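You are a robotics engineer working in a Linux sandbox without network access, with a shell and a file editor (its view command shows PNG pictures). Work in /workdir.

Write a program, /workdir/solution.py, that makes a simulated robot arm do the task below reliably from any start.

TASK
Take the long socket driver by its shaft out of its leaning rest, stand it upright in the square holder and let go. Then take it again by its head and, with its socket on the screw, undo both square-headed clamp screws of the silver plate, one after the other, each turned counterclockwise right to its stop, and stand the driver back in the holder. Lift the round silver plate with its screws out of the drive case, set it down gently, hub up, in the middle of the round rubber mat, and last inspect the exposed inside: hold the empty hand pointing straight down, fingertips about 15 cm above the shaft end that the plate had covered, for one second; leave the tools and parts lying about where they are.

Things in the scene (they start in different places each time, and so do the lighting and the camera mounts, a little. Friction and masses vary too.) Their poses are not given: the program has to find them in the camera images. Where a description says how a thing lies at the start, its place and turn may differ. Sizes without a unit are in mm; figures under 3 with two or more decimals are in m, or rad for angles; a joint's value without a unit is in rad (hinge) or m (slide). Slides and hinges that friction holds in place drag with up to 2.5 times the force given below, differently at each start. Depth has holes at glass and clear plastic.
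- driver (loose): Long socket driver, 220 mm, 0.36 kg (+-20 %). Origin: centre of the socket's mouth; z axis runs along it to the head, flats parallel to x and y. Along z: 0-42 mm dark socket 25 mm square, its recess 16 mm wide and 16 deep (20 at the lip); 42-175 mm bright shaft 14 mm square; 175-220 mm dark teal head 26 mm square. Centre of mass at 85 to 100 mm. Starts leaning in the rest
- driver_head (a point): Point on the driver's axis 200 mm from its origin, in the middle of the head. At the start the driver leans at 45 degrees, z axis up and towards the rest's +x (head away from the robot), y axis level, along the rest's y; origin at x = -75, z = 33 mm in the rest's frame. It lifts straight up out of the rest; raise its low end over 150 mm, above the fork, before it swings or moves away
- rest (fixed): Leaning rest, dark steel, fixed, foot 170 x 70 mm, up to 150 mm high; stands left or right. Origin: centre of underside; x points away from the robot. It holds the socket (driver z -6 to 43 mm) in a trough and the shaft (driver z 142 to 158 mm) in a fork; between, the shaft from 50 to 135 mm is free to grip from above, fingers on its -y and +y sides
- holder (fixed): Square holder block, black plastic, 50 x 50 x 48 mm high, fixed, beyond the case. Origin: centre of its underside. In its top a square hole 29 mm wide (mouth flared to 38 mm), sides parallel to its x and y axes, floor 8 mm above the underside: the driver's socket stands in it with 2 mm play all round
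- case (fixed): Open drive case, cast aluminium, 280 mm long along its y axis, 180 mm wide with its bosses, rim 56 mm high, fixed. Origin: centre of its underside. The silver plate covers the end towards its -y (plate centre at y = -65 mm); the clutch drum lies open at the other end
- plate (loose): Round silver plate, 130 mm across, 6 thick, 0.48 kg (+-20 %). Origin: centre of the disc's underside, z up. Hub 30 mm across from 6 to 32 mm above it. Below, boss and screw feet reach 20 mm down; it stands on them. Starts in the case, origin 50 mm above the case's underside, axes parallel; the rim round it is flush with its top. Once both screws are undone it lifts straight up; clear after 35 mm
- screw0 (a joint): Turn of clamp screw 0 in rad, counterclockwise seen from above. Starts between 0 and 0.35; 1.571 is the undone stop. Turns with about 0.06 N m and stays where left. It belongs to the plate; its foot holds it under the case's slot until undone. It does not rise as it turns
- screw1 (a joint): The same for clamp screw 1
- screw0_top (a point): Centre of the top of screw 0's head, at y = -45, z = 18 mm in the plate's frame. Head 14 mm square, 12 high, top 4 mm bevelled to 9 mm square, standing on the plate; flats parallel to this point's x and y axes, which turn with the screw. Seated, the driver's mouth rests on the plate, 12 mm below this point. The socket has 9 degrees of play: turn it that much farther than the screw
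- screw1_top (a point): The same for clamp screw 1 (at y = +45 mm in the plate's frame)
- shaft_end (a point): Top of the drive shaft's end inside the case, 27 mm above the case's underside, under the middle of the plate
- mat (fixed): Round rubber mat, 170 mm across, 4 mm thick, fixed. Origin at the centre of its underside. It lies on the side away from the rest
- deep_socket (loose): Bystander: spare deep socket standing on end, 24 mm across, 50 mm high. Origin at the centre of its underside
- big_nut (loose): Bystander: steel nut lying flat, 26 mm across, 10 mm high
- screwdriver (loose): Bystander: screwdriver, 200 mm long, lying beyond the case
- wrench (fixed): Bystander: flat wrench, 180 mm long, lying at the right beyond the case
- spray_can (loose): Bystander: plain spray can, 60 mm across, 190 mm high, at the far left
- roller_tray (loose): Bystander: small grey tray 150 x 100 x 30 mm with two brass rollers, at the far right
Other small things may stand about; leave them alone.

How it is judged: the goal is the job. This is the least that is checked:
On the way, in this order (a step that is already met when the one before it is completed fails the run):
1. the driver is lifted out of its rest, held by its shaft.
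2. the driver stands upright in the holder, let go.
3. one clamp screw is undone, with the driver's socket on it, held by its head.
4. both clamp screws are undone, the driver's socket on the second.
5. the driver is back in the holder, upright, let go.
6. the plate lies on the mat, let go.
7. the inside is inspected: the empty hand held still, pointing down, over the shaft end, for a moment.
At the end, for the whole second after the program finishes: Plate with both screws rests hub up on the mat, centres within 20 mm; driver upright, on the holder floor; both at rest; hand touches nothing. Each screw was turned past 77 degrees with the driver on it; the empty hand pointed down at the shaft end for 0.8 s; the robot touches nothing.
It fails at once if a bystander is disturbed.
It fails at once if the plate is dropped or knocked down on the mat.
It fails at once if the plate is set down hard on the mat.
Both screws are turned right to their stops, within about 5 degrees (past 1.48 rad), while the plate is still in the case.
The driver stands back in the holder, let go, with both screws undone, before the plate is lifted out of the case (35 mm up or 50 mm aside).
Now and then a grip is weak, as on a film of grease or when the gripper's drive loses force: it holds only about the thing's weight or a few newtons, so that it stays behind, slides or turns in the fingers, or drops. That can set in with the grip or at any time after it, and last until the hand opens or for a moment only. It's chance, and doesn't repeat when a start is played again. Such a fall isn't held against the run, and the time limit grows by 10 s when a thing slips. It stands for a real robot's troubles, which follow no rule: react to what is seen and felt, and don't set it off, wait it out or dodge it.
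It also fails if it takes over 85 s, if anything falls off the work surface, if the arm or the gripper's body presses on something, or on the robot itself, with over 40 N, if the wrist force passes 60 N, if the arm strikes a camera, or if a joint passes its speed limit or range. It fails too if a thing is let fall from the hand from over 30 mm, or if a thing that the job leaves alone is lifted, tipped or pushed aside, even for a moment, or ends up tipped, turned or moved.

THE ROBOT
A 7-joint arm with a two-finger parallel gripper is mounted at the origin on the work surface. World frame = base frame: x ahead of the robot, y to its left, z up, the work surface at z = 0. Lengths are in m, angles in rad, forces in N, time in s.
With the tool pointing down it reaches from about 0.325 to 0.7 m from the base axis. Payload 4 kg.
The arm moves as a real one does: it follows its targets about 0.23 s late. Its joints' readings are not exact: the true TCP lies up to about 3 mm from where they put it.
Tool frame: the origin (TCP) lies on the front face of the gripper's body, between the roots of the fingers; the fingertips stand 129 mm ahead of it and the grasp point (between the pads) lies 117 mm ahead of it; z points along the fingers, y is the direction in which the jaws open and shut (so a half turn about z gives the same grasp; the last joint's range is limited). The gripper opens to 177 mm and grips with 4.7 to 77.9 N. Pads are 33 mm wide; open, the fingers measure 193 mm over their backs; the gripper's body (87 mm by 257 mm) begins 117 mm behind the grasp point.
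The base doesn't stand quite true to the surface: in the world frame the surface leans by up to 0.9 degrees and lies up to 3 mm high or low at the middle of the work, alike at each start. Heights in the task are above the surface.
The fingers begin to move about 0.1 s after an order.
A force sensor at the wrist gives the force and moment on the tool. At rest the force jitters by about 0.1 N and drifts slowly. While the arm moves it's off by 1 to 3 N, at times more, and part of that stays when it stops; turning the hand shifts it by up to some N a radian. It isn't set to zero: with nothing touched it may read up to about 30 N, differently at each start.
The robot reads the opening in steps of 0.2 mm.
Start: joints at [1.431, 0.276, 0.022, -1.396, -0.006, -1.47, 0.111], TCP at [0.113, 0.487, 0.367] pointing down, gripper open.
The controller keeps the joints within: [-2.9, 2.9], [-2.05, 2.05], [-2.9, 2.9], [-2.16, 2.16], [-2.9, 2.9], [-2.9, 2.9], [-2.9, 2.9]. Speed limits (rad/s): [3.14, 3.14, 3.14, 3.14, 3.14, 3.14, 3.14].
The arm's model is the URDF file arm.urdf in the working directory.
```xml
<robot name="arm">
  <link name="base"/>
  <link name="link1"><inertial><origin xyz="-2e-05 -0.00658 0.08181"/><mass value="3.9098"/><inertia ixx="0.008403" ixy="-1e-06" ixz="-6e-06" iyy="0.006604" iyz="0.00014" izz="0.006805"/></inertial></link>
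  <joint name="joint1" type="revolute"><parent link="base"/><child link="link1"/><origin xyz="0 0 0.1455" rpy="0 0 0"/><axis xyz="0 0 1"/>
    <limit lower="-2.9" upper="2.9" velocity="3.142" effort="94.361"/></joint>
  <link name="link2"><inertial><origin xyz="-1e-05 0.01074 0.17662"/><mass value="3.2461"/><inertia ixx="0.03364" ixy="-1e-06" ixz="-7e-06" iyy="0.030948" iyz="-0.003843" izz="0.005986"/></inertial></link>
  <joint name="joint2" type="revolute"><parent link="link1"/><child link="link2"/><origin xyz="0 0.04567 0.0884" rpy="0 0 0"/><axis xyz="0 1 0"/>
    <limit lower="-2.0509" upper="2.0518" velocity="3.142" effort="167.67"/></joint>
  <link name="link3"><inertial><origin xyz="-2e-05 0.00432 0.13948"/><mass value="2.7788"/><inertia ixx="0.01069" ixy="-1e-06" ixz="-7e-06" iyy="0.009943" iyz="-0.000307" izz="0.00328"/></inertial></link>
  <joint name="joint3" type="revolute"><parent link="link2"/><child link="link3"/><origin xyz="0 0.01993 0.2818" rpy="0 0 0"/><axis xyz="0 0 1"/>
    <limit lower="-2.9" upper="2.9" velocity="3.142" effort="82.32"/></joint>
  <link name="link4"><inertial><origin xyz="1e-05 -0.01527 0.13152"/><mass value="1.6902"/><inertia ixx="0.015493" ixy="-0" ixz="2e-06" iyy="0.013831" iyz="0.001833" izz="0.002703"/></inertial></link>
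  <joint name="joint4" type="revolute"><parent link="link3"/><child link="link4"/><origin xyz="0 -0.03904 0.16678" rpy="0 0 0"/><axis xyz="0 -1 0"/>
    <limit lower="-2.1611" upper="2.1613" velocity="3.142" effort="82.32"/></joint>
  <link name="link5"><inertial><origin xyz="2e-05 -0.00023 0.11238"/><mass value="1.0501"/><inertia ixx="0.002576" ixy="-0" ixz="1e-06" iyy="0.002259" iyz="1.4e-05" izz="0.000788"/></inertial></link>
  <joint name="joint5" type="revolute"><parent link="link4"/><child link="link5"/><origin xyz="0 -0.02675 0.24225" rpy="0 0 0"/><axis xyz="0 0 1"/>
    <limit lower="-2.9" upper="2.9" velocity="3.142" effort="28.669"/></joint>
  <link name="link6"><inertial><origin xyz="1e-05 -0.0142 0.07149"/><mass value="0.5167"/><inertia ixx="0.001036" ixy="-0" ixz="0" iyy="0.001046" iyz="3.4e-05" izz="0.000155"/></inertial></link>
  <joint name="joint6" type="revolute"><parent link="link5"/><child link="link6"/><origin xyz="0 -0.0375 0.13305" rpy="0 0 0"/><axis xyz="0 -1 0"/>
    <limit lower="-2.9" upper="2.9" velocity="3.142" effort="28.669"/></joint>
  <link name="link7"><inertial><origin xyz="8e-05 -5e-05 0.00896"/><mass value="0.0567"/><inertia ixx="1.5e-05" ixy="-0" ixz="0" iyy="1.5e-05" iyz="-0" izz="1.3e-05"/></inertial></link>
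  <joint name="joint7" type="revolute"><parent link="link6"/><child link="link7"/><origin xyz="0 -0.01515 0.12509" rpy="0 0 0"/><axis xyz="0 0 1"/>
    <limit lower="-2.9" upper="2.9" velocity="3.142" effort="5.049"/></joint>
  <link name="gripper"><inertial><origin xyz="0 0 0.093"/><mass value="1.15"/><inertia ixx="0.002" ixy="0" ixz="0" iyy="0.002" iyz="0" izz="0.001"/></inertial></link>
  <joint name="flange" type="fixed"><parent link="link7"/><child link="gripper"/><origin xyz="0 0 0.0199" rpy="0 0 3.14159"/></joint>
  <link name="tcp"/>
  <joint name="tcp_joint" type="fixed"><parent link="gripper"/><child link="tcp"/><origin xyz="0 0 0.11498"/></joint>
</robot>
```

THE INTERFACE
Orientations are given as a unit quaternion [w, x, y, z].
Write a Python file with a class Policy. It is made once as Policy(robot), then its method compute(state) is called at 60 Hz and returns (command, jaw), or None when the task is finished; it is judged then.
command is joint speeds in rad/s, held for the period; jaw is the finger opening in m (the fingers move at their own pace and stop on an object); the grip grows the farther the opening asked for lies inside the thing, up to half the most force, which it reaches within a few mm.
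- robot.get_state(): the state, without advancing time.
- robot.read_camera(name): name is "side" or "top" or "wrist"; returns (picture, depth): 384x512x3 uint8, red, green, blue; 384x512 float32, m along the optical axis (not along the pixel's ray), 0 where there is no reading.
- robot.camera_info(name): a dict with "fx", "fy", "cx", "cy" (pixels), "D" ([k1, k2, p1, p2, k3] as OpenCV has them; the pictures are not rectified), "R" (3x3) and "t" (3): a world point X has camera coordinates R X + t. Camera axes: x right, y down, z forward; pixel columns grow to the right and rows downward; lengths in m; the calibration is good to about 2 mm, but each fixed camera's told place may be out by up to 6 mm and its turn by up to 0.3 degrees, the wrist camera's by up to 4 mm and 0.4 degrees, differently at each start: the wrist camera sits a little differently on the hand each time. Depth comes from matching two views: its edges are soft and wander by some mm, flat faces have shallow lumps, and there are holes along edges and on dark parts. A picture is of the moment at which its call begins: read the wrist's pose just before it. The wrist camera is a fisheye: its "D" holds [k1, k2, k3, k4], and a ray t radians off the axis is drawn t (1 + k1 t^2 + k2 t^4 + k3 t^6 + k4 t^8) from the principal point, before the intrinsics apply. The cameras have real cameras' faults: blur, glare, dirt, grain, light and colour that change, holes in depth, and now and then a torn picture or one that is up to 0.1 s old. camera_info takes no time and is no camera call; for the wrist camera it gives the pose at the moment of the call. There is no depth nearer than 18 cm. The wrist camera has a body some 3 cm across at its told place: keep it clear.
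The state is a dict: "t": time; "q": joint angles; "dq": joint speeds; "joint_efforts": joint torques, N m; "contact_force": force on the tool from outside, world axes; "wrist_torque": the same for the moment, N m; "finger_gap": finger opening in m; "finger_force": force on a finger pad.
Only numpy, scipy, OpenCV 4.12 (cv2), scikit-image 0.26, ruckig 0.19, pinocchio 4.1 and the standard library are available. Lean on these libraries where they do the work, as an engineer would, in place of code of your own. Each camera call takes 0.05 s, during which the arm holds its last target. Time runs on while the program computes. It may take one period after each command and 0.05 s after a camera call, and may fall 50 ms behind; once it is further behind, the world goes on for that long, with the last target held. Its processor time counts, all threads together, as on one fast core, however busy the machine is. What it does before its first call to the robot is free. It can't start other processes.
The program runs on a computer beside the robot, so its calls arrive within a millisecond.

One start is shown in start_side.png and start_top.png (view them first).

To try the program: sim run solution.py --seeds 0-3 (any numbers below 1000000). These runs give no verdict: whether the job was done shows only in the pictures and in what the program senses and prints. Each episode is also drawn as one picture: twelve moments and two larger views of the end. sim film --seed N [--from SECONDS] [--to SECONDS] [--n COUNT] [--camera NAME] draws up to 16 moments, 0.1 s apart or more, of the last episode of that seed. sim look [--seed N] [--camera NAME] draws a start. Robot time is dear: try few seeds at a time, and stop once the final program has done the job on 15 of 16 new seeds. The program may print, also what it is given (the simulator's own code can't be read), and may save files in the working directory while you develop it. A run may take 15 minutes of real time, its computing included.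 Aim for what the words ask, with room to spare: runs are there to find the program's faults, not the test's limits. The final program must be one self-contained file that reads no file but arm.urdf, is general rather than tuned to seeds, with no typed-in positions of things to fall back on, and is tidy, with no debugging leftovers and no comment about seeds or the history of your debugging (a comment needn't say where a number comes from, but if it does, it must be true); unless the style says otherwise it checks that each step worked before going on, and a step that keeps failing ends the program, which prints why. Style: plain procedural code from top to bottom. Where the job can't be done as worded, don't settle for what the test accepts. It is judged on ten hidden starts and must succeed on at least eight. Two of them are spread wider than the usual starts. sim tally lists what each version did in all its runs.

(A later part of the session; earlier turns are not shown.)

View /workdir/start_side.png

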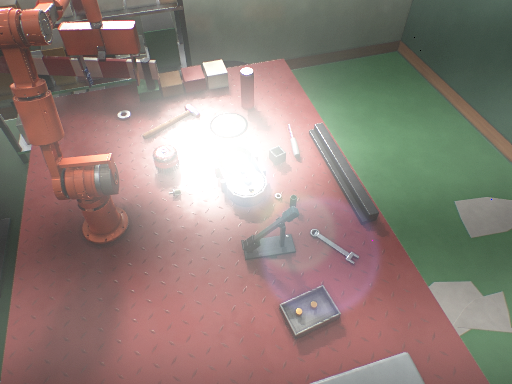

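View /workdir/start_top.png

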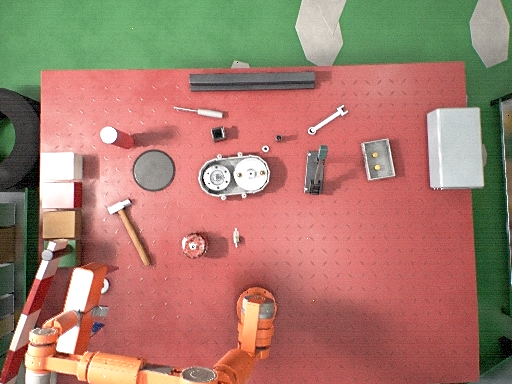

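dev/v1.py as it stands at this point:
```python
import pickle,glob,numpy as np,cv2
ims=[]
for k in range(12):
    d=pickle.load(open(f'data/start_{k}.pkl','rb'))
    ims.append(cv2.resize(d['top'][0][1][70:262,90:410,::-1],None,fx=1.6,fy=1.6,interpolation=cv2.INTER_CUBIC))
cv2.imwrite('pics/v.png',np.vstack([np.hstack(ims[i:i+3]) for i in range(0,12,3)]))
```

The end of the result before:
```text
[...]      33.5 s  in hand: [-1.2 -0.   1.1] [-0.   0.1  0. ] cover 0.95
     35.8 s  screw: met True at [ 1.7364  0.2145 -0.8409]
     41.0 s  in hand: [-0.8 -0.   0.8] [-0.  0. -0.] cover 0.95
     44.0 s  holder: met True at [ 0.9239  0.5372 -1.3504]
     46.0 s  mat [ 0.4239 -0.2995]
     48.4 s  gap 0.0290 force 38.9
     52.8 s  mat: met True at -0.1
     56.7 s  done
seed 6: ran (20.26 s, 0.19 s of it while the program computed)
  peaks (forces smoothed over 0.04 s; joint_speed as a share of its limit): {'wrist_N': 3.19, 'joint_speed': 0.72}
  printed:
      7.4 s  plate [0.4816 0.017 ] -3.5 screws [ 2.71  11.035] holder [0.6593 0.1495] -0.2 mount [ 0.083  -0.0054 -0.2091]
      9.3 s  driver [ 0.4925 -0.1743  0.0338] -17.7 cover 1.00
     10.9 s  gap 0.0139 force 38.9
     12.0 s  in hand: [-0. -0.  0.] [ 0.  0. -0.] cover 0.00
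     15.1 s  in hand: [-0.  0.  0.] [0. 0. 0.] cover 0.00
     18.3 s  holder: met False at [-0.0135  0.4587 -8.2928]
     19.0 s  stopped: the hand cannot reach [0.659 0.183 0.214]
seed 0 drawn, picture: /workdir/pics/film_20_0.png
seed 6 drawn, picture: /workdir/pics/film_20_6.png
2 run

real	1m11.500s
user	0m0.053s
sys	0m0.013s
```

View /workdir/pics/film_20_0.png

```bash
cd /workdir; cat > dev/tr.py <<'E'
import sys,pickle;sys.path.insert(0,'/workdir')
import numpy as np,solution as S,pinocchio as pin
np.set_printoptions(precision=2,suppress=True,linewidth=190,floatmode='fixed')
log,V=pickle.load(open(f'data/{sys.argv[1]}.pkl','rb'));a,b,n=float(sys.argv[2]),float(sys.argv[3]),int(sys.argv[4])
S.rig.surface=pin.SE3(V[-1]['surface']);L=[l for l in log if a<=l[0]['t']<=b];f0=L[0][0]['contact_force'];m0=L[0][0]['wrist_torque']
for st,q,j in L[::n]:
    h=S.hand_at(st['q']);c=S.hand_at(q)
    print('%.2f'%st['t'],h.translation*1000,'%.1f %.1f'%(np.degrees(S.yaw_of(h)),np.degrees(S.yaw_of(c))),(c.translation-h.translation)*1000,'F',st['contact_force']-f0,'M',st['wrist_torque']-m0,'%.2f'%st['joint_efforts'][6],'%.1f %.1f'%(st['finger_gap']*1000,st['finger_force']))
E
cat > dev/vw.py <<'E'
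import sys,pickle;sys.path.insert(0,'/workdir')
import numpy as np,solution as S,pinocchio as pin,cv2
from types import SimpleNamespace as N
def load(name):
    log,V=pickle.load(open(f'/workdir/data/{name}.pkl','rb'));S.rig.rays={v['name']:S.pixel_rays(v['info']) for v in V[:3]};S.rig.state={'t':0}
    V=[N(**v) for v in V]
    for v in V: v.picture=v.picture.astype(np.float32)
    S.scene.top,S.scene.side=V[0],V[1]
    return log,V
def use(v):
    S.rig.surface=pin.SE3(v.surface)
    if v.mount is not None: S.rig.mount=pin.SE3(v.mount)
    for k,x in v.scene.items(): setattr(S.scene,k,pin.SE3(x) if getattr(x,'shape',0)==(4,4) else x)
if __name__=='__main__':
    log,V=load(sys.argv[1]);a,b=float(sys.argv[2]),float(sys.argv[3]);T=[]
    for v in V:
        if a<=v.t<=b:
            use(v);h=S.point_image(v)[...,2];c=cv2.applyColorMap(np.clip(h/.25*255,0,255).astype(np.uint8),cv2.COLORMAP_TURBO);c[v.depth==0]=0
            im=v.picture[...,::-1].astype(np.uint8).copy();cv2.putText(im,'%.1f'%v.t,(130,90),0,.6,(0,255,255),2)
            T.append(np.hstack([im[60:310,100:410],c[60:310,100:410]]) if len(sys.argv)<5 else np.hstack([im,c]))
    if len(T)%2: T.append(T[0]*0)
    I=np.vstack([np.hstack(T[i:i+2]) for i in range(0,len(T),2)])
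    cv2.imwrite('pics/v.png',cv2.resize(I,None,fx=1.4,fy=1.4) if len(sys.argv)<5 else I)
E
python dev/tr.py L6 10.3 12.2 3; python dev/tr.py L0 10.7 12.2 4;python dev/tr.py L0 15.2 18.5 5; python dev/tr.py L0 26.1 32 5;  python dev/vw.py L0 9 57
```

View /workdir/pics/v.png

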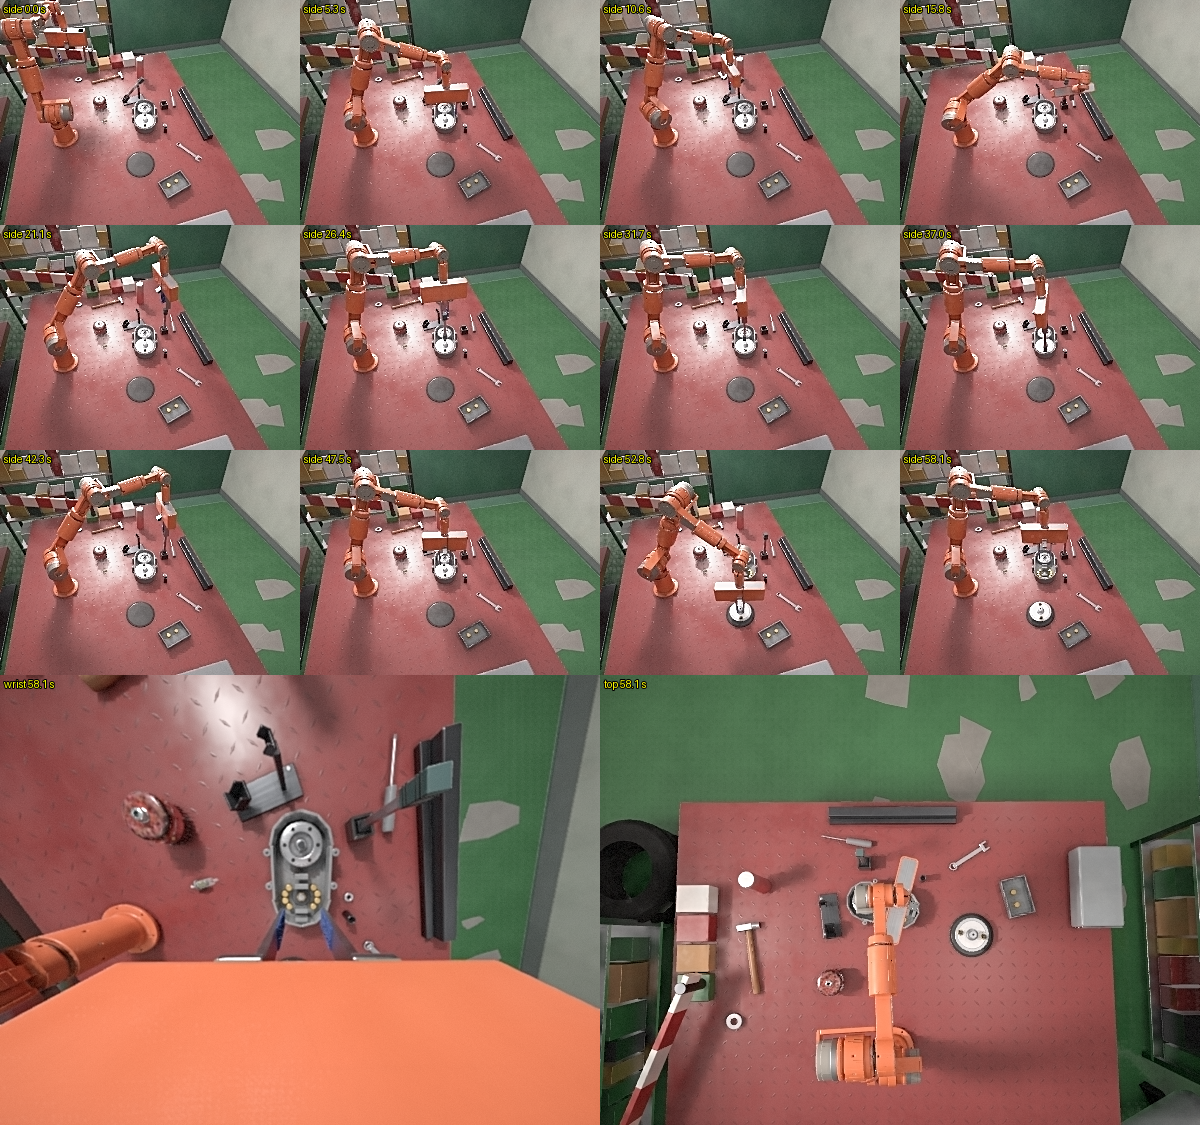

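```text
10.31 [ 557.58 -192.96  106.75] -17.5 -17.7 [ 0.23 -2.17 -5.94] F [0.00 0.00 0.00] M [0.00 0.00 0.00] 0.15 45.1 0.0
10.36 [ 557.60 -192.95  101.26] -17.5 -17.7 [ 0.21 -2.18 -0.83] F [-0.79  1.48 -0.61] M [ 0.03 -0.00 -0.00] 0.14 45.1 0.0
10.41 [ 557.91 -193.04   98.95] -17.5 -17.7 [-0.10 -2.09  1.47] F [-0.96  0.85 -0.34] M [0.00 0.00 0.00] 0.15 45.1 0.0
10.46 [ 558.40 -193.20   98.81] -17.6 -17.7 [-0.59 -1.93  1.62] F [-0.10  1.09  1.21] M [ 0.02 -0.01 -0.02] 0.15 45.1 0.0
10.51 [ 558.73 -193.56   98.87] -17.6 -17.7 [-0.92 -1.57  1.56] F [-0.14  1.22  1.39] M [ 0.02 -0.02  0.00] 0.16 45.1 0.0
10.56 [ 558.77 -193.85   98.86] -17.6 -17.7 [-0.96 -1.28  1.56] F [-0.12  0.91  1.24] M [ 0.01  0.02 -0.01] 0.15 45.1 0.0
10.61 [ 558.78 -194.11   98.93] -17.6 -17.7 [-0.97 -1.02  1.50] F [-0.06  0.47  1.22] M [ 0.02 -0.01 -0.01] 0.16 42.6 0.0
10.66 [ 558.58 -194.22   98.92] -17.6 -17.7 [-0.77 -0.91  1.51] F [-0.07  0.52  1.25] M [ 0.02 -0.02  0.00] 0.16 35.5 0.0
10.71 [ 558.14 -194.24   98.96] -17.6 -17.7 [-0.33 -0.89  1.47] F [0.40 0.11 1.12] M [ 0.02 -0.03 -0.00] 0.18 26.5 0.0
10.76 [ 557.68 -194.22   98.94] -17.6 -17.7 [ 0.13 -0.91  1.49] F [-0.49  0.52  0.99] M [0.02 0.00 0.00] 0.15 16.9 0.0
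10.81 [ 557.58 -194.56   99.00] -18.2 -17.7 [ 0.23 -0.57  1.42] F [-0.14 -0.30  1.22] M [-0.15 -0.10 -0.01] 0.03 13.9 38.9
10.86 [ 557.59 -194.55   99.03] -18.2 -17.7 [ 0.22 -0.58  1.40] F [ 0.75  0.34 -0.83] M [-0.10 -0.21 -0.01] -0.16 13.9 38.9
10.91 [ 557.60 -194.47   99.07] -18.1 -17.7 [ 0.21 -0.66  1.54] F [ 0.72  0.59 -1.58] M [-0.04 -0.30 -0.01] -0.17 13.9 38.9
10.96 [ 557.54 -194.42   99.18] -18.0 -17.7 [ 0.27 -0.71  2.66] F [ 0.51  0.85 -2.16] M [ 0.06 -0.27 -0.06] -0.22 13.9 38.9
11.01 [ 557.29 -194.40   99.59] -17.9 -17.7 [ 0.52 -0.73  5.22] F [-0.05  1.32 -0.18] M [ 0.09 -0.07 -0.05] -0.22 13.9 15.4
11.06 [ 557.10 -194.31  100.40] -17.9 -17.7 [ 0.71 -0.82  9.53] F [-0.26  1.38 -0.58] M [ 0.14 -0.09 -0.07] -0.22 13.9 13.7
11.11 [ 556.71 -194.19  102.70] -17.8 -17.7 [ 1.10 -0.94 14.65] F [-0.24  1.27 -0.63] M [ 0.15 -0.06 -0.06] -0.23 13.9 13.5
11.16 [ 556.61 -194.16  107.91] -17.8 -17.7 [ 1.20 -0.97 19.07] F [ 1.68  1.52 -0.88] M [ 0.18 -0.07 -0.07] -0.20 13.9 13.5
11.21 [ 556.86 -194.24  115.89] -17.8 -17.7 [ 0.95 -0.89 22.66] F [ 0.99  0.89 -0.88] M [ 0.13 -0.06 -0.03] -0.17 13.9 13.5
11.26 [ 557.01 -194.36  126.05] -17.7 -17.7 [ 0.80 -0.77 25.60] F [-0.28 -0.05 -1.95] M [ 0.01 -0.01 -0.02] -0.15 13.7 13.5
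11.31 [ 556.93 -194.39  138.20] -17.7 -17.7 [ 0.88 -0.74 27.55] F [ 0.30  0.42 -0.30] M [ 0.05 -0.01  0.01] -0.17 8.4 0.0
11.36 [ 557.10 -194.49  152.15] -17.7 -17.7 [ 0.71 -0.64 28.12] F [-0.40  0.89  0.24] M [ 0.01  0.00 -0.01] -0.15 2.9 0.0
11.41 [ 557.60 -194.55  167.01] -17.7 -17.7 [ 0.21 -0.58 27.57] F [-0.71  1.90  0.85] M [ 0.02 -0.02  0.00] -0.15 1.0 0.0
11.46 [ 557.86 -194.68  182.22] -17.7 -17.7 [-0.05 -0.45 25.86] F [-1.19  1.77  3.49] M [ 0.00 -0.02 -0.01] -0.16 0.4 0.0
11.51 [ 557.96 -194.67  197.12] -17.7 -17.7 [-0.15 -0.46 23.09] F [0.54 0.62 3.55] M [ 0.03 -0.02 -0.01] -0.16 0.4 0.0
11.56 [ 558.03 -194.74  211.10] -17.7 -17.7 [-0.22 -0.39 19.43] F [-0.20  0.72  3.36] M [ 0.02 -0.03 -0.00] -0.16 0.4 0.0
11.61 [ 558.11 -194.74  223.56] -17.7 -17.7 [-0.30 -0.39 15.14] F [0.20 1.23 3.63] M [ 0.03 -0.02 -0.01] -0.14 0.4 0.0
11.66 [ 558.14 -194.82  234.04] -17.7 -17.7 [-0.33 -0.31 10.55] F [ 0.98 -0.50  1.94] M [ 0.02 -0.02  0.00] -0.16 0.4 0.0
11.71 [ 558.14 -194.94  242.20] -17.7 -17.7 [-0.33 -0.19  6.04] F [2.05 0.71 2.75] M [ 0.00 -0.01 -0.01] -0.15 0.4 0.0
11.76 [ 558.16 -194.97  247.90] -17.7 -17.7 [-0.35 -0.16  2.08] F [1.02 1.19 3.00] M [ 0.03 -0.02 -0.02] -0.15 0.4 0.0
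11.81 [ 558.12 -194.97  251.19] -17.7 -17.7 [-0.31 -0.16 -0.77] F [0.26 0.41 2.81] M [ 0.02 -0.02 -0.02] -0.15 0.4 0.0
11.86 [ 558.01 -194.93  252.47] -17.7 -17.7 [-0.20 -0.20 -2.05] F [0.33 0.77 1.88] M [ 0.02 -0.03 -0.01] -0.15 0.4 0.0
11.91 [ 557.87 -194.89  252.55] -17.6 -17.7 [-0.06 -0.24 -2.13] F [-0.13  0.76  1.02] M [ 0.02 -0.01 -0.00] -0.15 0.4 0.0
11.96 [ 557.87 -194.84  252.51] -17.6 -17.7 [-0.06 -0.29 -2.09] F [-0.14  0.70  0.73] M [ 0.03 -0.02 -0.00] -0.15 0.4 0.0
12.11 [ 558.10 -195.00  252.52] -17.7 -17.7 [-0.28 -0.11 -2.10] F [-0.32  0.72  1.23] M [ 0.03 -0.02 -0.01] -0.15 0.4 0.0
12.16 [ 558.42 -195.13  252.32] -17.7 -17.7 [-0.56  0.19 -1.89] F [-0.03  0.98  1.23] M [ 0.02 -0.01 -0.01] -0.15 0.4 0.0
10.70 [491.20 244.73  97.49] 7.4 7.5 [ 0.06 -0.72  0.32] F [0.00 0.00 0.00] M [0.00 0.00 0.00] -0.16 26.5 0.0
10.77 [490.87 244.50  97.42] 7.3 7.5 [ 0.39 -0.50  0.38] F [-2.85  4.94  0.04] M [ 0.22  0.36 -0.01] -0.16 13.9 23.5
10.83 [490.89 244.34  97.42] 7.2 7.5 [ 0.37 -0.34  0.38] F [-0.76  0.39  0.25] M [ 0.14  0.04 -0.03] -0.19 13.9 38.9
10.90 [490.89 244.36  97.43] 7.2 7.5 [ 0.36 -0.35  0.57] F [-0.67  0.63  0.02] M [ 0.18  0.06 -0.07] -0.22 13.9 38.9
10.97 [490.90 244.34  97.48] 7.3 7.5 [ 0.36 -0.33  2.51] F [-0.45  0.73 -1.75] M [ 0.08  0.05 -0.05] -0.21 13.9 38.9
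11.03 [490.92 244.31  97.64] 7.4 7.5 [ 0.34 -0.30  7.71] F [-0.35  0.03 -4.90] M [ 0.01 -0.05 -0.00] -0.15 13.9 38.9
11.10 [490.31 243.79  99.66] 7.4 7.5 [ 0.95  0.21 15.07] F [-0.20 -0.45 -6.35] M [ 0.03 -0.08 -0.01] -0.15 13.9 38.9
11.17 [489.66 243.24 106.20] 7.4 7.5 [ 1.60  0.77 21.82] F [-2.61  1.19 -7.01] M [ 0.13  0.04 -0.03] -0.17 13.9 38.9
11.23 [490.22 243.38 118.16] 7.4 7.5 [ 1.04  0.63 26.38] F [-1.05  1.89 -5.30] M [ 0.06 -0.08 -0.02] -0.16 13.9 38.9
11.30 [490.51 243.36 133.82] 7.4 7.5 [ 0.75  0.65 29.32] F [-1.70 -1.33 -4.62] M [ 0.03 -0.05 -0.00] -0.15 13.9 38.9
11.37 [490.85 243.29 152.32] 7.4 7.5 [ 0.41  0.72 30.16] F [-0.77 -0.79 -5.44] M [ 0.00 -0.06 -0.01] -0.15 13.9 38.9
11.43 [491.23 243.27 172.35] 7.4 7.5 [ 0.03  0.73 28.73] F [-0.09 -1.70 -7.16] M [-0.00 -0.06 -0.01] -0.15 13.9 38.9
11.50 [491.55 243.26 192.32] 7.4 7.5 [-0.29  0.75 25.27] F [-0.42 -0.51 -7.71] M [ 0.02 -0.04 -0.01] -0.16 13.9 38.9
11.57 [491.83 243.19 210.66] 7.4 7.5 [-0.57  0.81 20.23] F [-1.53  0.47 -3.38] M [ 0.00 -0.04 -0.01] -0.16 13.9 38.9
11.63 [492.05 243.15 226.02] 7.4 7.5 [-0.79  0.85 14.24] F [-0.47 -0.82 -0.99] M [ 0.01 -0.05 -0.01] -0.15 13.9 38.9
11.70 [492.20 243.14 237.44] 7.4 7.5 [-0.95  0.87  8.18] F [-1.13 -0.84 -2.03] M [ 0.01 -0.03 -0.01] -0.15 13.9 38.9
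11.77 [492.27 243.10 244.53] 7.4 7.5 [-1.02  0.91  3.09] F [-0.62 -0.64 -2.75] M [ 0.01 -0.05  0.01] -0.15 13.9 38.9
11.83 [492.06 243.07 247.82] 7.4 7.5 [-0.80  0.94 -0.01] F [-0.76 -0.25 -3.45] M [-0.00 -0.04  0.01] -0.15 13.9 38.9
11.90 [491.70 243.23 248.35] 7.4 7.5 [-0.44  0.77 -0.55] F [-0.27  0.06 -4.40] M [ 0.02 -0.04 -0.01] -0.16 13.9 38.9
11.97 [491.60 243.39 248.33] 7.4 7.5 [-0.34  0.62 -0.53] F [-0.28  0.28 -4.50] M [ 0.01 -0.05 -0.01] -0.15 13.9 38.9
12.13 [491.68 243.67 248.82] 7.4 7.5 [-0.37  0.30 -1.01] F [-0.32  0.07 -4.69] M [ 0.00 -0.02 -0.01] -0.15 13.9 38.9
12.20 [492.11 244.02 248.99] 7.5 7.7 [-0.41 -0.29 -1.19] F [-0.12  0.05 -3.93] M [ 0.02 -0.06  0.00] -0.15 13.9 38.9
15.25 [700.22 113.07 154.36] 89.1 89.1 [-0.02 -0.52  0.73] F [0.00 0.00 0.00] M [0.00 0.00 0.00] 0.17 13.9 38.9
15.33 [700.23 112.87 154.32] 89.1 89.1 [-0.03 -0.31  0.76] F [-0.21 -0.13 -0.23] M [-0.02  0.00 -0.00] 0.16 13.9 38.9
15.42 [700.25 112.78 154.35] 89.0 89.1 [-0.05 -0.23  0.74] F [-0.18 -0.32  0.21] M [-0.01  0.01 -0.01] 0.16 13.9 38.9
15.50 [700.25 112.76 154.34] 89.0 89.1 [-0.05 -0.21 -0.29] F [ 0.01 -0.32  0.07] M [ 0.01  0.00 -0.01] 0.14 13.9 38.9
15.58 [700.24 112.75 154.32] 89.0 89.1 [-0.04 -0.20 -2.68] F [-0.08 -0.29 -0.07] M [-0.00  0.02  0.01] -0.15 13.9 38.9
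15.67 [700.38 112.74 153.57] 89.1 89.1 [-0.18 -0.19 -4.43] F [ 0.79 -0.16  0.44] M [ 0.07  0.00 -0.01] -0.15 13.9 38.9
15.75 [700.37 112.68 150.62] 89.1 89.1 [-0.17 -0.13 -3.98] F [ 0.84 -0.47 -0.02] M [-0.01  0.02 -0.01] -0.15 13.9 38.9
15.83 [700.27 112.67 147.57] 89.1 89.1 [-0.07 -0.12 -3.43] F [ 0.54  0.17 -0.03] M [-0.02  0.02  0.00] -0.15 13.9 38.9
15.92 [700.22 112.66 144.69] 89.1 89.1 [-0.03 -0.11 -3.05] F [ 0.52  0.10 -0.51] M [ 0.00 -0.01 -0.01] -0.15 13.9 38.9
16.00 [700.20 112.61 141.94] 89.1 89.1 [-0.00 -0.06 -2.80] F [-0.13 -0.08  0.51] M [0.01 0.00 0.01] -0.15 13.9 38.9
16.08 [700.18 112.57 139.28] 89.1 89.1 [ 0.02 -0.02 -2.64] F [ 0.67 -0.46 -0.04] M [-0.01  0.02 -0.02] -0.15 13.9 38.9
16.17 [700.16 112.53 136.68] 89.1 89.1 [ 0.04  0.02 -2.54] F [-0.22 -0.52  0.05] M [-0.00  0.02 -0.01] -0.15 13.9 38.9
16.25 [700.15 112.50 134.10] 89.1 89.1 [ 0.05  0.05 -2.46] F [ 0.30 -0.66  0.02] M [0.00 0.02 0.01] -0.15 13.9 38.9
16.33 [700.14 112.44 131.54] 89.1 89.1 [ 0.06  0.11 -2.40] F [ 0.32 -0.30  0.05] M [-0.00  0.01 -0.01] -0.15 13.9 38.9
16.42 [700.12 112.39 128.99] 89.1 89.1 [ 0.08  0.16 -2.35] F [-0.52 -0.98  0.35] M [-0.01 -0.00  0.00] -0.15 13.9 38.9
16.50 [700.10 112.34 126.45] 89.1 89.1 [ 0.10  0.21 -2.31] F [ 0.10 -0.09  0.24] M [ 0.00 -0.00  0.00] -0.16 13.9 38.9
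16.58 [700.08 112.28 123.90] 89.1 89.1 [ 0.11  0.27 -2.26] F [-0.23 -0.20 -0.22] M [-0.01  0.02 -0.01] -0.15 13.9 38.9
16.67 [700.12 112.38 121.47] 89.1 89.1 [ 0.08  0.17 -2.33] F [-0.14  0.12  0.51] M [-0.01 -0.00 -0.01] -0.15 13.9 38.9
16.75 [700.17 112.51 119.08] 89.1 89.1 [ 0.03  0.04 -2.44] F [-0.20 -0.07  0.24] M [ 0.00 -0.00 -0.01] -0.14 13.9 38.9
16.83 [700.19 112.58 116.62] 89.1 89.1 [ 0.01 -0.03 -2.48] F [0.21 0.05 0.04] M [ 0.00  0.01 -0.01] -0.15 13.9 38.9
16.92 [700.21 112.62 114.15] 89.1 89.1 [-0.01 -0.07 -2.51] F [ 0.08 -0.33 -0.37] M [-0.01  0.01 -0.01] -0.15 13.9 38.9
17.00 [700.22 112.65 111.68] 89.1 89.1 [-0.02 -0.10 -2.54] F [-0.05 -0.40  0.03] M [-0.01  0.00  0.00] -0.15 13.9 38.9
17.08 [700.23 112.67 109.20] 89.1 89.1 [-0.03 -0.12 -1.36] F [ 0.30 -0.61  0.75] M [-0.00  0.01 -0.03] -0.15 13.9 38.9
17.17 [700.10 112.65 107.47] 89.1 89.1 [ 0.10 -0.10 -0.63] F [-0.12 -0.06  0.25] M [-0.04  0.01 -0.01] -0.15 13.9 38.9
17.25 [700.25 112.70 106.71] 89.1 89.1 [-0.05 -0.15 -0.87] F [-0.12 -0.28  0.28] M [-0.00 -0.02 -0.00] -0.15 13.9 38.9
17.33 [700.29 112.72 105.89] 89.1 89.1 [-0.09 -0.17 -1.05] F [ 0.01 -0.23 -0.10] M [-0.01  0.01 -0.01] -0.15 13.9 38.9
17.42 [700.27 112.71 104.93] 89.1 89.1 [-0.07 -0.15 -1.09] F [-0.20 -0.22 -0.46] M [-0.00  0.01 -0.01] -0.15 13.9 38.9
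17.50 [700.36 112.85 104.47] 89.1 89.1 [-0.16 -0.30 -1.63] F [-0.51 -0.44  2.47] M [0.34 0.08 0.07] -0.15 13.9 38.9
17.58 [700.63 112.95 104.43] 88.9 89.1 [-0.43 -0.40 -2.59] F [-0.75 -0.79  5.27] M [0.81 0.14 0.12] -0.16 13.9 38.9
17.67 [700.90 112.86 104.42] 88.7 88.7 [0.01 0.04 0.31] F [-1.17 -0.60  8.38] M [1.34 0.19 0.18] -0.19 13.9 39.0
17.75 [700.86 112.62 104.46] 88.7 88.7 [0.05 0.28 0.27] F [-1.26 -0.00  6.15] M [1.18 0.17 0.17] 0.14 13.9 38.9
17.83 [701.10 112.71 104.47] 88.6 88.7 [-0.19  0.18  0.25] F [-1.24 -0.45  6.70] M [1.02 0.24 0.20] 0.12 13.9 39.0
17.92 [701.14 112.70 104.47] 88.5 88.7 [-0.23  0.19  0.25] F [-1.20 -0.34  6.67] M [1.06 0.21 0.19] 0.12 13.9 38.9
18.00 [701.37 112.63 104.24] 88.5 88.7 [-0.46  0.26  0.48] F [-0.29 -0.72  4.31] M [0.63 0.01 0.01] 0.15 16.1 0.0
18.08 [701.30 112.82 104.36] 88.5 88.7 [-0.39  0.07  0.36] F [-0.39  0.48  4.16] M [0.73 0.03 0.02] 0.13 29.2 0.0
18.17 [701.24 113.03 104.23] 88.5 88.7 [-0.33 -0.14  0.50] F [-0.06 -0.17  3.58] M [ 0.66 -0.00 -0.01] 0.11 45.3 0.0
18.25 [701.18 113.30 104.13] 88.6 88.7 [-0.27 -0.41  0.59] F [-0.20 -0.47  3.22] M [ 0.62  0.01 -0.01] 0.07 57.1 0.0
18.33 [701.15 113.61 104.24] 88.6 88.7 [-0.24 -0.71  0.48] F [-0.09 -0.34  4.13] M [0.66 0.02 0.02] 0.03 59.6 0.0
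18.42 [701.07 113.85 104.18] 88.6 88.7 [-0.17 -0.96  0.54] F [-0.09 -0.20  4.18] M [ 0.64 -0.01 -0.00] -0.02 60.0 0.0
18.50 [700.94 114.19 104.05] 88.7 88.7 [-0.03 -1.59  0.98] F [-0.12 -0.48  3.62] M [0.65 0.01 0.00] -0.06 60.0 0.0
26.17 [530.97  19.48 271.88] -92.4 -92.3 [-0.27  0.76 -0.09] F [0.00 0.00 0.00] M [0.00 0.00 0.00] -0.15 25.9 38.9
26.25 [530.98  19.61 271.57] -92.4 -92.3 [-0.28  0.63 -0.77] F [-0.14 -0.04  0.35] M [0.01 0.02 0.00] -0.15 25.9 38.9
26.33 [530.98  19.79 271.32] -92.4 -92.3 [-0.28  0.45 -1.52] F [ 0.03 -0.14  0.20] M [-0.00  0.02  0.00] -0.14 25.9 38.9
26.42 [530.81  19.90 270.66] -92.4 -92.3 [-0.11  0.34 -1.87] F [ 0.03 -0.36  0.35] M [0.00 0.06 0.00] -0.11 25.9 38.9
26.50 [530.84  20.03 269.41] -92.3 -92.3 [-0.14  0.21 -1.62] F [-0.12  0.14  0.34] M [0.01 0.01 0.01] -0.08 25.9 38.9
26.58 [530.79  20.11 268.20] -92.3 -92.3 [-0.09  0.13 -1.41] F [-0.12 -0.15  0.32] M [-0.01  0.01  0.01] -0.02 25.9 38.9
26.67 [530.76  20.14 267.07] -92.3 -92.3 [-0.06  0.10 -1.28] F [-0.11  0.45  0.38] M [-0.01  0.02  0.00] 0.05 25.9 38.9
26.75 [530.76  20.35 265.97] -92.3 -92.3 [-0.06 -0.11 -1.18] F [-0.32 -0.25 -0.06] M [0.01 0.02 0.01] 0.13 25.9 38.9
26.83 [530.76  20.42 264.92] -92.3 -92.3 [-0.06 -0.18 -1.13] F [-0.88  0.04 -0.06] M [-0.00  0.01  0.00] 0.15 25.9 38.9
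26.92 [530.75  20.46 263.89] -92.3 -92.3 [-0.05 -0.22 -1.10] F [-0.16  0.31 -0.01] M [-0.01  0.02  0.00] 0.16 25.9 38.9
27.00 [530.75  20.48 262.87] -92.3 -92.3 [-0.05 -0.24 -1.08] F [-0.58 -0.16  0.34] M [0.01 0.01 0.01] 0.15 25.9 38.9
27.08 [530.75  20.50 261.86] -92.3 -92.3 [-0.05 -0.26 -1.07] F [ 0.30 -0.14  0.18] M [0.00 0.01 0.01] 0.15 25.9 38.9
27.17 [530.75  20.51 260.85] -92.3 -92.3 [-0.05 -0.27 -1.06] F [-0.31 -0.18  0.20] M [-0.01  0.02  0.01] 0.15 25.9 38.9
27.25 [530.75  20.52 259.84] -92.3 -92.3 [-0.05 -0.28 -1.05] F [-0.08 -0.19 -0.19] M [0.00 0.01 0.01] 0.15 25.9 38.9
27.33 [530.75  20.53 258.84] -92.3 -92.3 [-0.05 -0.29 -1.05] F [ 0.12  0.37 -0.24] M [0.00 0.01 0.01] 0.14 25.9 38.9
27.42 [530.74  20.54 257.84] -92.3 -92.3 [-0.04 -0.30 -1.04] F [-0.28  0.10  0.18] M [-0.01  0.01  0.01] 0.15 25.9 38.9
27.50 [530.74  20.55 256.83] -92.3 -92.3 [-0.04 -0.31 -1.04] F [0.04 0.46 0.67] M [-0.00  0.02  0.02] 0.16 25.9 38.9
27.58 [530.70  20.56 255.83] -92.3 -92.3 [ 0.00 -0.32 -1.04] F [-0.19  0.46  0.51] M [0.01 0.10 0.01] 0.16 25.9 38.9
27.67 [530.56  20.52 254.81] -92.3 -92.3 [ 0.14 -0.28 -1.02] F [-0.50  0.22 -0.04] M [-0.01  0.07 -0.00] 0.15 25.9 38.9
27.75 [530.54  20.53 253.81] -92.3 -92.3 [ 0.16 -0.29 -1.01] F [-0.42 -0.02  0.44] M [-0.03  0.08  0.00] 0.16 25.9 38.9
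27.83 [530.54  20.53 252.81] -92.3 -92.3 [ 0.16 -0.29 -1.02] F [-0.51  0.20  0.27] M [-0.03  0.08  0.01] 0.16 25.9 38.9
27.92 [530.53  20.53 251.82] -92.3 -92.3 [ 0.17 -0.29 -1.03] F [ 0.00 -0.39  0.04] M [-0.04  0.06  0.00] 0.15 25.9 38.9
28.00 [530.53  20.54 250.82] -92.3 -92.3 [ 0.17 -0.30 -1.03] F [-0.19 -0.03  0.32] M [-0.04  0.08  0.01] 0.15 25.9 38.9
28.08 [530.52  20.49 250.56] -92.3 -92.3 [ 0.18 -0.25 -1.77] F [0.20 0.14 6.95] M [-0.08  0.11  0.01] 0.16 25.9 38.9
28.17 [530.53  20.44 250.49] -92.3 -92.3 [-0.08  0.02  0.35] F [-1.12  0.40 11.96] M [-0.12  0.40 -0.01] 0.16 25.9 38.9
28.25 [530.54  20.62 250.48] -92.2 -92.3 [-0.09 -0.15  0.35] F [-1.17 -0.14 12.20] M [-0.29  0.41 -0.04] 0.14 25.9 38.9
28.33 [530.52  20.62 250.48] -92.2 -92.3 [-0.07 -0.15  0.35] F [-0.99  0.14 12.12] M [-0.28  0.33 -0.03] 0.14 25.9 38.9
28.42 [530.48  20.61 250.49] -92.2 -92.1 [-0.03 -0.14  0.35] F [-0.89  0.01 12.01] M [-0.26  0.24 -0.02] 0.11 25.9 38.9
28.50 [530.49  20.61 250.49] -92.2 -91.0 [-0.04 -0.14  0.36] F [-1.01 -0.29 11.85] M [-0.26  0.21 -0.05] -0.20 25.9 38.9
28.58 [530.56  20.58 250.49] -91.3 -88.8 [-0.11 -0.11  0.37] F [ 0.33 -0.29 10.82] M [-0.19 -0.01 -0.07] -0.24 25.9 38.9
28.67 [530.78  20.63 250.50] -89.2 -85.1 [-0.33 -0.17  0.38] F [ 0.16 -0.30 11.06] M [-0.24  0.04 -0.08] -0.23 25.9 38.9
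28.75 [530.75  20.58 250.50] -85.7 -80.0 [-0.30 -0.11  0.42] F [-1.65 -0.61 11.62] M [-0.34  0.17 -0.11] -0.26 25.9 38.9
28.83 [530.55  20.33 250.50] -80.7 -73.6 [-0.10  0.14  0.46] F [-1.03 -2.35 10.58] M [-0.47  0.27 -0.11] -0.26 25.9 38.9
28.92 [530.50  20.24 250.50] -74.4 -66.2 [-0.04  0.23  0.51] F [-0.27 -0.76 10.17] M [-0.62  0.24 -0.25] -0.39 25.9 38.9
29.00 [530.60  20.37 250.50] -66.9 -58.2 [-0.14  0.11  0.55] F [ 1.23 -0.63 11.03] M [-0.55  0.19 -0.23] -0.38 25.9 38.9
29.08 [530.69  20.52 250.51] -58.7 -49.9 [-0.24 -0.05  0.60] F [0.34 0.26 9.38] M [-0.54  0.13 -0.24] -0.38 25.9 38.9
29.17 [530.75  20.64 250.51] -50.3 -41.8 [-0.29 -0.17  0.65] F [ 2.48 -1.79  8.74] M [-0.61  0.05 -0.25] -0.38 25.9 38.9
29.25 [530.82  20.71 250.52] -42.0 -34.2 [-0.36 -0.24  0.68] F [-0.09 -0.78  8.06] M [-0.69 -0.04 -0.25] -0.37 25.9 38.9
29.33 [530.88  20.76 250.53] -34.3 -27.6 [-0.41 -0.28  0.72] F [1.44 0.14 9.22] M [-0.68 -0.08 -0.27] -0.37 25.9 38.9
29.42 [530.93  20.80 250.55] -27.5 -22.3 [-0.47 -0.32  0.74] F [ 0.36 -0.79  9.21] M [-0.69 -0.16 -0.30] -0.37 25.9 38.9
29.50 [530.99  20.82 250.55] -22.0 -18.3 [-0.53 -0.34  0.76] F [0.15 1.50 7.61] M [-0.69 -0.17 -0.31] -0.36 25.9 38.9
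29.58 [531.05  20.84 250.56] -17.9 -15.8 [-0.59 -0.36  0.76] F [0.21 0.66 7.36] M [-0.69 -0.19 -0.32] -0.36 25.9 38.9
29.67 [531.09  20.85 250.56] -15.3 -14.5 [-0.63 -0.37  0.77] F [0.88 0.22 6.74] M [-0.70 -0.20 -0.33] -0.35 25.9 38.9
29.75 [531.11  20.87 250.57] -14.0 -14.2 [-0.64 -0.39  0.77] F [1.06 0.73 7.68] M [-0.78 -0.22 -0.34] -0.35 25.9 38.9
29.83 [531.01  20.82 250.58] -13.6 -14.2 [-0.54 -0.34  0.76] F [ 1.20 -0.00  6.50] M [-0.91 -0.24 -0.34] -0.34 25.9 38.9
29.92 [530.92  20.74 250.59] -13.7 -14.0 [-0.45 -0.25  0.74] F [ 1.32 -0.07  5.44] M [-0.97 -0.26 -0.32] -0.04 25.9 38.9
30.00 [530.84  20.65 250.61] -13.7 -13.4 [-0.37 -0.17  0.73] F [ 1.34 -0.33  4.32] M [-1.03 -0.27 -0.31] -0.16 25.9 38.9
30.08 [530.60  20.68 250.62] -13.4 -12.5 [-0.14 -0.19  0.72] F [ 1.31 -0.27  3.91] M [-0.96 -0.19 -0.30] -0.29 25.9 38.9
30.17 [530.09  20.82 250.63] -12.5 -11.1 [ 0.38 -0.34  0.71] F [ 1.45 -0.07  3.70] M [-0.79 -0.18 -0.29] -0.30 25.9 38.9
30.25 [529.50  20.99 250.63] -11.2 -9.3 [ 0.97 -0.51  0.70] F [0.76 0.92 2.49] M [-0.62  0.00 -0.29] -0.32 25.9 38.9
30.33 [529.18  21.08 250.64] -9.5 -7.4 [ 1.28 -0.60  0.70] F [0.25 0.65 3.58] M [-0.59  0.16 -0.31] -0.34 25.9 38.9
30.42 [529.05  21.13 250.64] -7.6 -5.4 [ 1.42 -0.65  0.69] F [0.78 0.57 3.36] M [-0.55  0.18 -0.33] -0.34 25.9 38.9
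30.50 [529.04  21.15 250.65] -5.6 -3.6 [ 1.42 -0.67  0.69] F [0.43 1.12 3.28] M [-0.55  0.17 -0.33] -0.34 25.9 38.9
30.58 [529.05  21.17 250.65] -3.7 -2.1 [ 1.42 -0.68  0.69] F [0.72 0.21 3.32] M [-0.53  0.16 -0.35] -0.34 25.9 38.9
30.67 [529.05  21.18 250.65] -2.1 -0.9 [ 1.42 -0.70  0.68] F [-0.09  0.80  3.99] M [-0.52  0.13 -0.33] -0.34 25.9 38.9
30.75 [529.10  21.18 250.65] -0.9 -0.2 [ 1.37 -0.70  0.68] F [-0.62  1.71  3.87] M [-0.44  0.22 -0.33] -0.34 25.9 38.9
30.83 [529.17  21.16 250.66] -0.1 0.1 [ 1.30 -0.68  0.68] F [0.17 1.68 3.77] M [-0.36  0.33 -0.35] -0.34 25.9 38.9
30.92 [529.24  21.14 250.66] 0.3 0.2 [ 1.23 -0.66  0.67] F [-0.37  1.51  3.72] M [-0.29  0.44 -0.33] -0.34 25.9 38.9
31.00 [529.30  21.17 250.66] 0.3 0.2 [ 1.17 -0.69  0.67] F [-0.74  1.56  3.68] M [-0.31  0.53 -0.32] -0.33 25.9 38.9
31.08 [529.35  21.18 250.67] 0.3 0.2 [ 1.11 -0.70  0.67] F [-0.79  1.45  3.47] M [-0.32  0.62 -0.35] -0.14 25.9 38.9
31.17 [529.40  21.17 250.67] 0.3 0.2 [ 1.07 -0.69  0.66] F [-1.03  1.57  3.36] M [-0.30  0.69 -0.33] -0.00 25.9 38.9
31.25 [529.44  21.16 250.68] 0.3 0.1 [ 1.03 -0.68  0.66] F [-0.99  1.57  3.07] M [-0.33  0.75 -0.32] 0.01 25.9 38.9
31.33 [529.47  21.16 250.68] 0.1 -1.4 [ 1.00 -0.67  0.66] F [-1.29  1.45  3.45] M [-0.37  0.82 -0.27] 0.05 25.9 38.9
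31.42 [529.51  20.93 250.70] -1.2 -5.1 [ 0.96 -0.45  0.63] F [-1.60  0.73  3.08] M [-0.33  0.88 -0.19] 0.13 25.9 38.9
31.50 [529.61  20.69 250.77] -4.6 -9.3 [ 0.85 -0.21  0.56] F [-2.54  2.01  1.66] M [-0.31  1.04 -0.15] 0.16 25.9 38.9
31.58 [530.03  20.45 251.13] -8.8 -11.8 [0.44 0.03 0.20] F [-1.09  1.03 -0.04] M [-0.43  0.58 -0.15] 0.15 25.9 38.9
31.67 [530.16  20.52 251.28] -11.7 -12.1 [ 0.31 -0.04  0.07] F [-0.21  1.18  0.06] M [-0.41  0.69 -0.15] 0.15 25.9 38.9
31.75 [530.23  20.94 251.36] -12.5 -12.1 [ 0.24 -0.45  1.94] F [-0.51  1.47  0.12] M [-0.42  0.68 -0.14] 0.15 25.9 38.9
31.83 [530.02  21.15 251.99] -12.5 -12.1 [ 0.45 -0.67  8.57] F [ 0.21  1.62 -2.08] M [-0.46  0.33 -0.14] 0.00 25.9 38.9
31.92 [530.37  21.08 258.02] -12.4 -12.1 [ 0.09 -0.60 14.11] F [ 0.10  0.76 -2.11] M [-0.46  0.03 -0.14] -0.15 25.9 38.9
32.00 [530.97  21.03 268.92] -12.3 -12.1 [-0.51 -0.55 15.32] F [ 0.33  0.60 -0.75] M [-0.44  0.08 -0.11] -0.15 25.9 38.9
```

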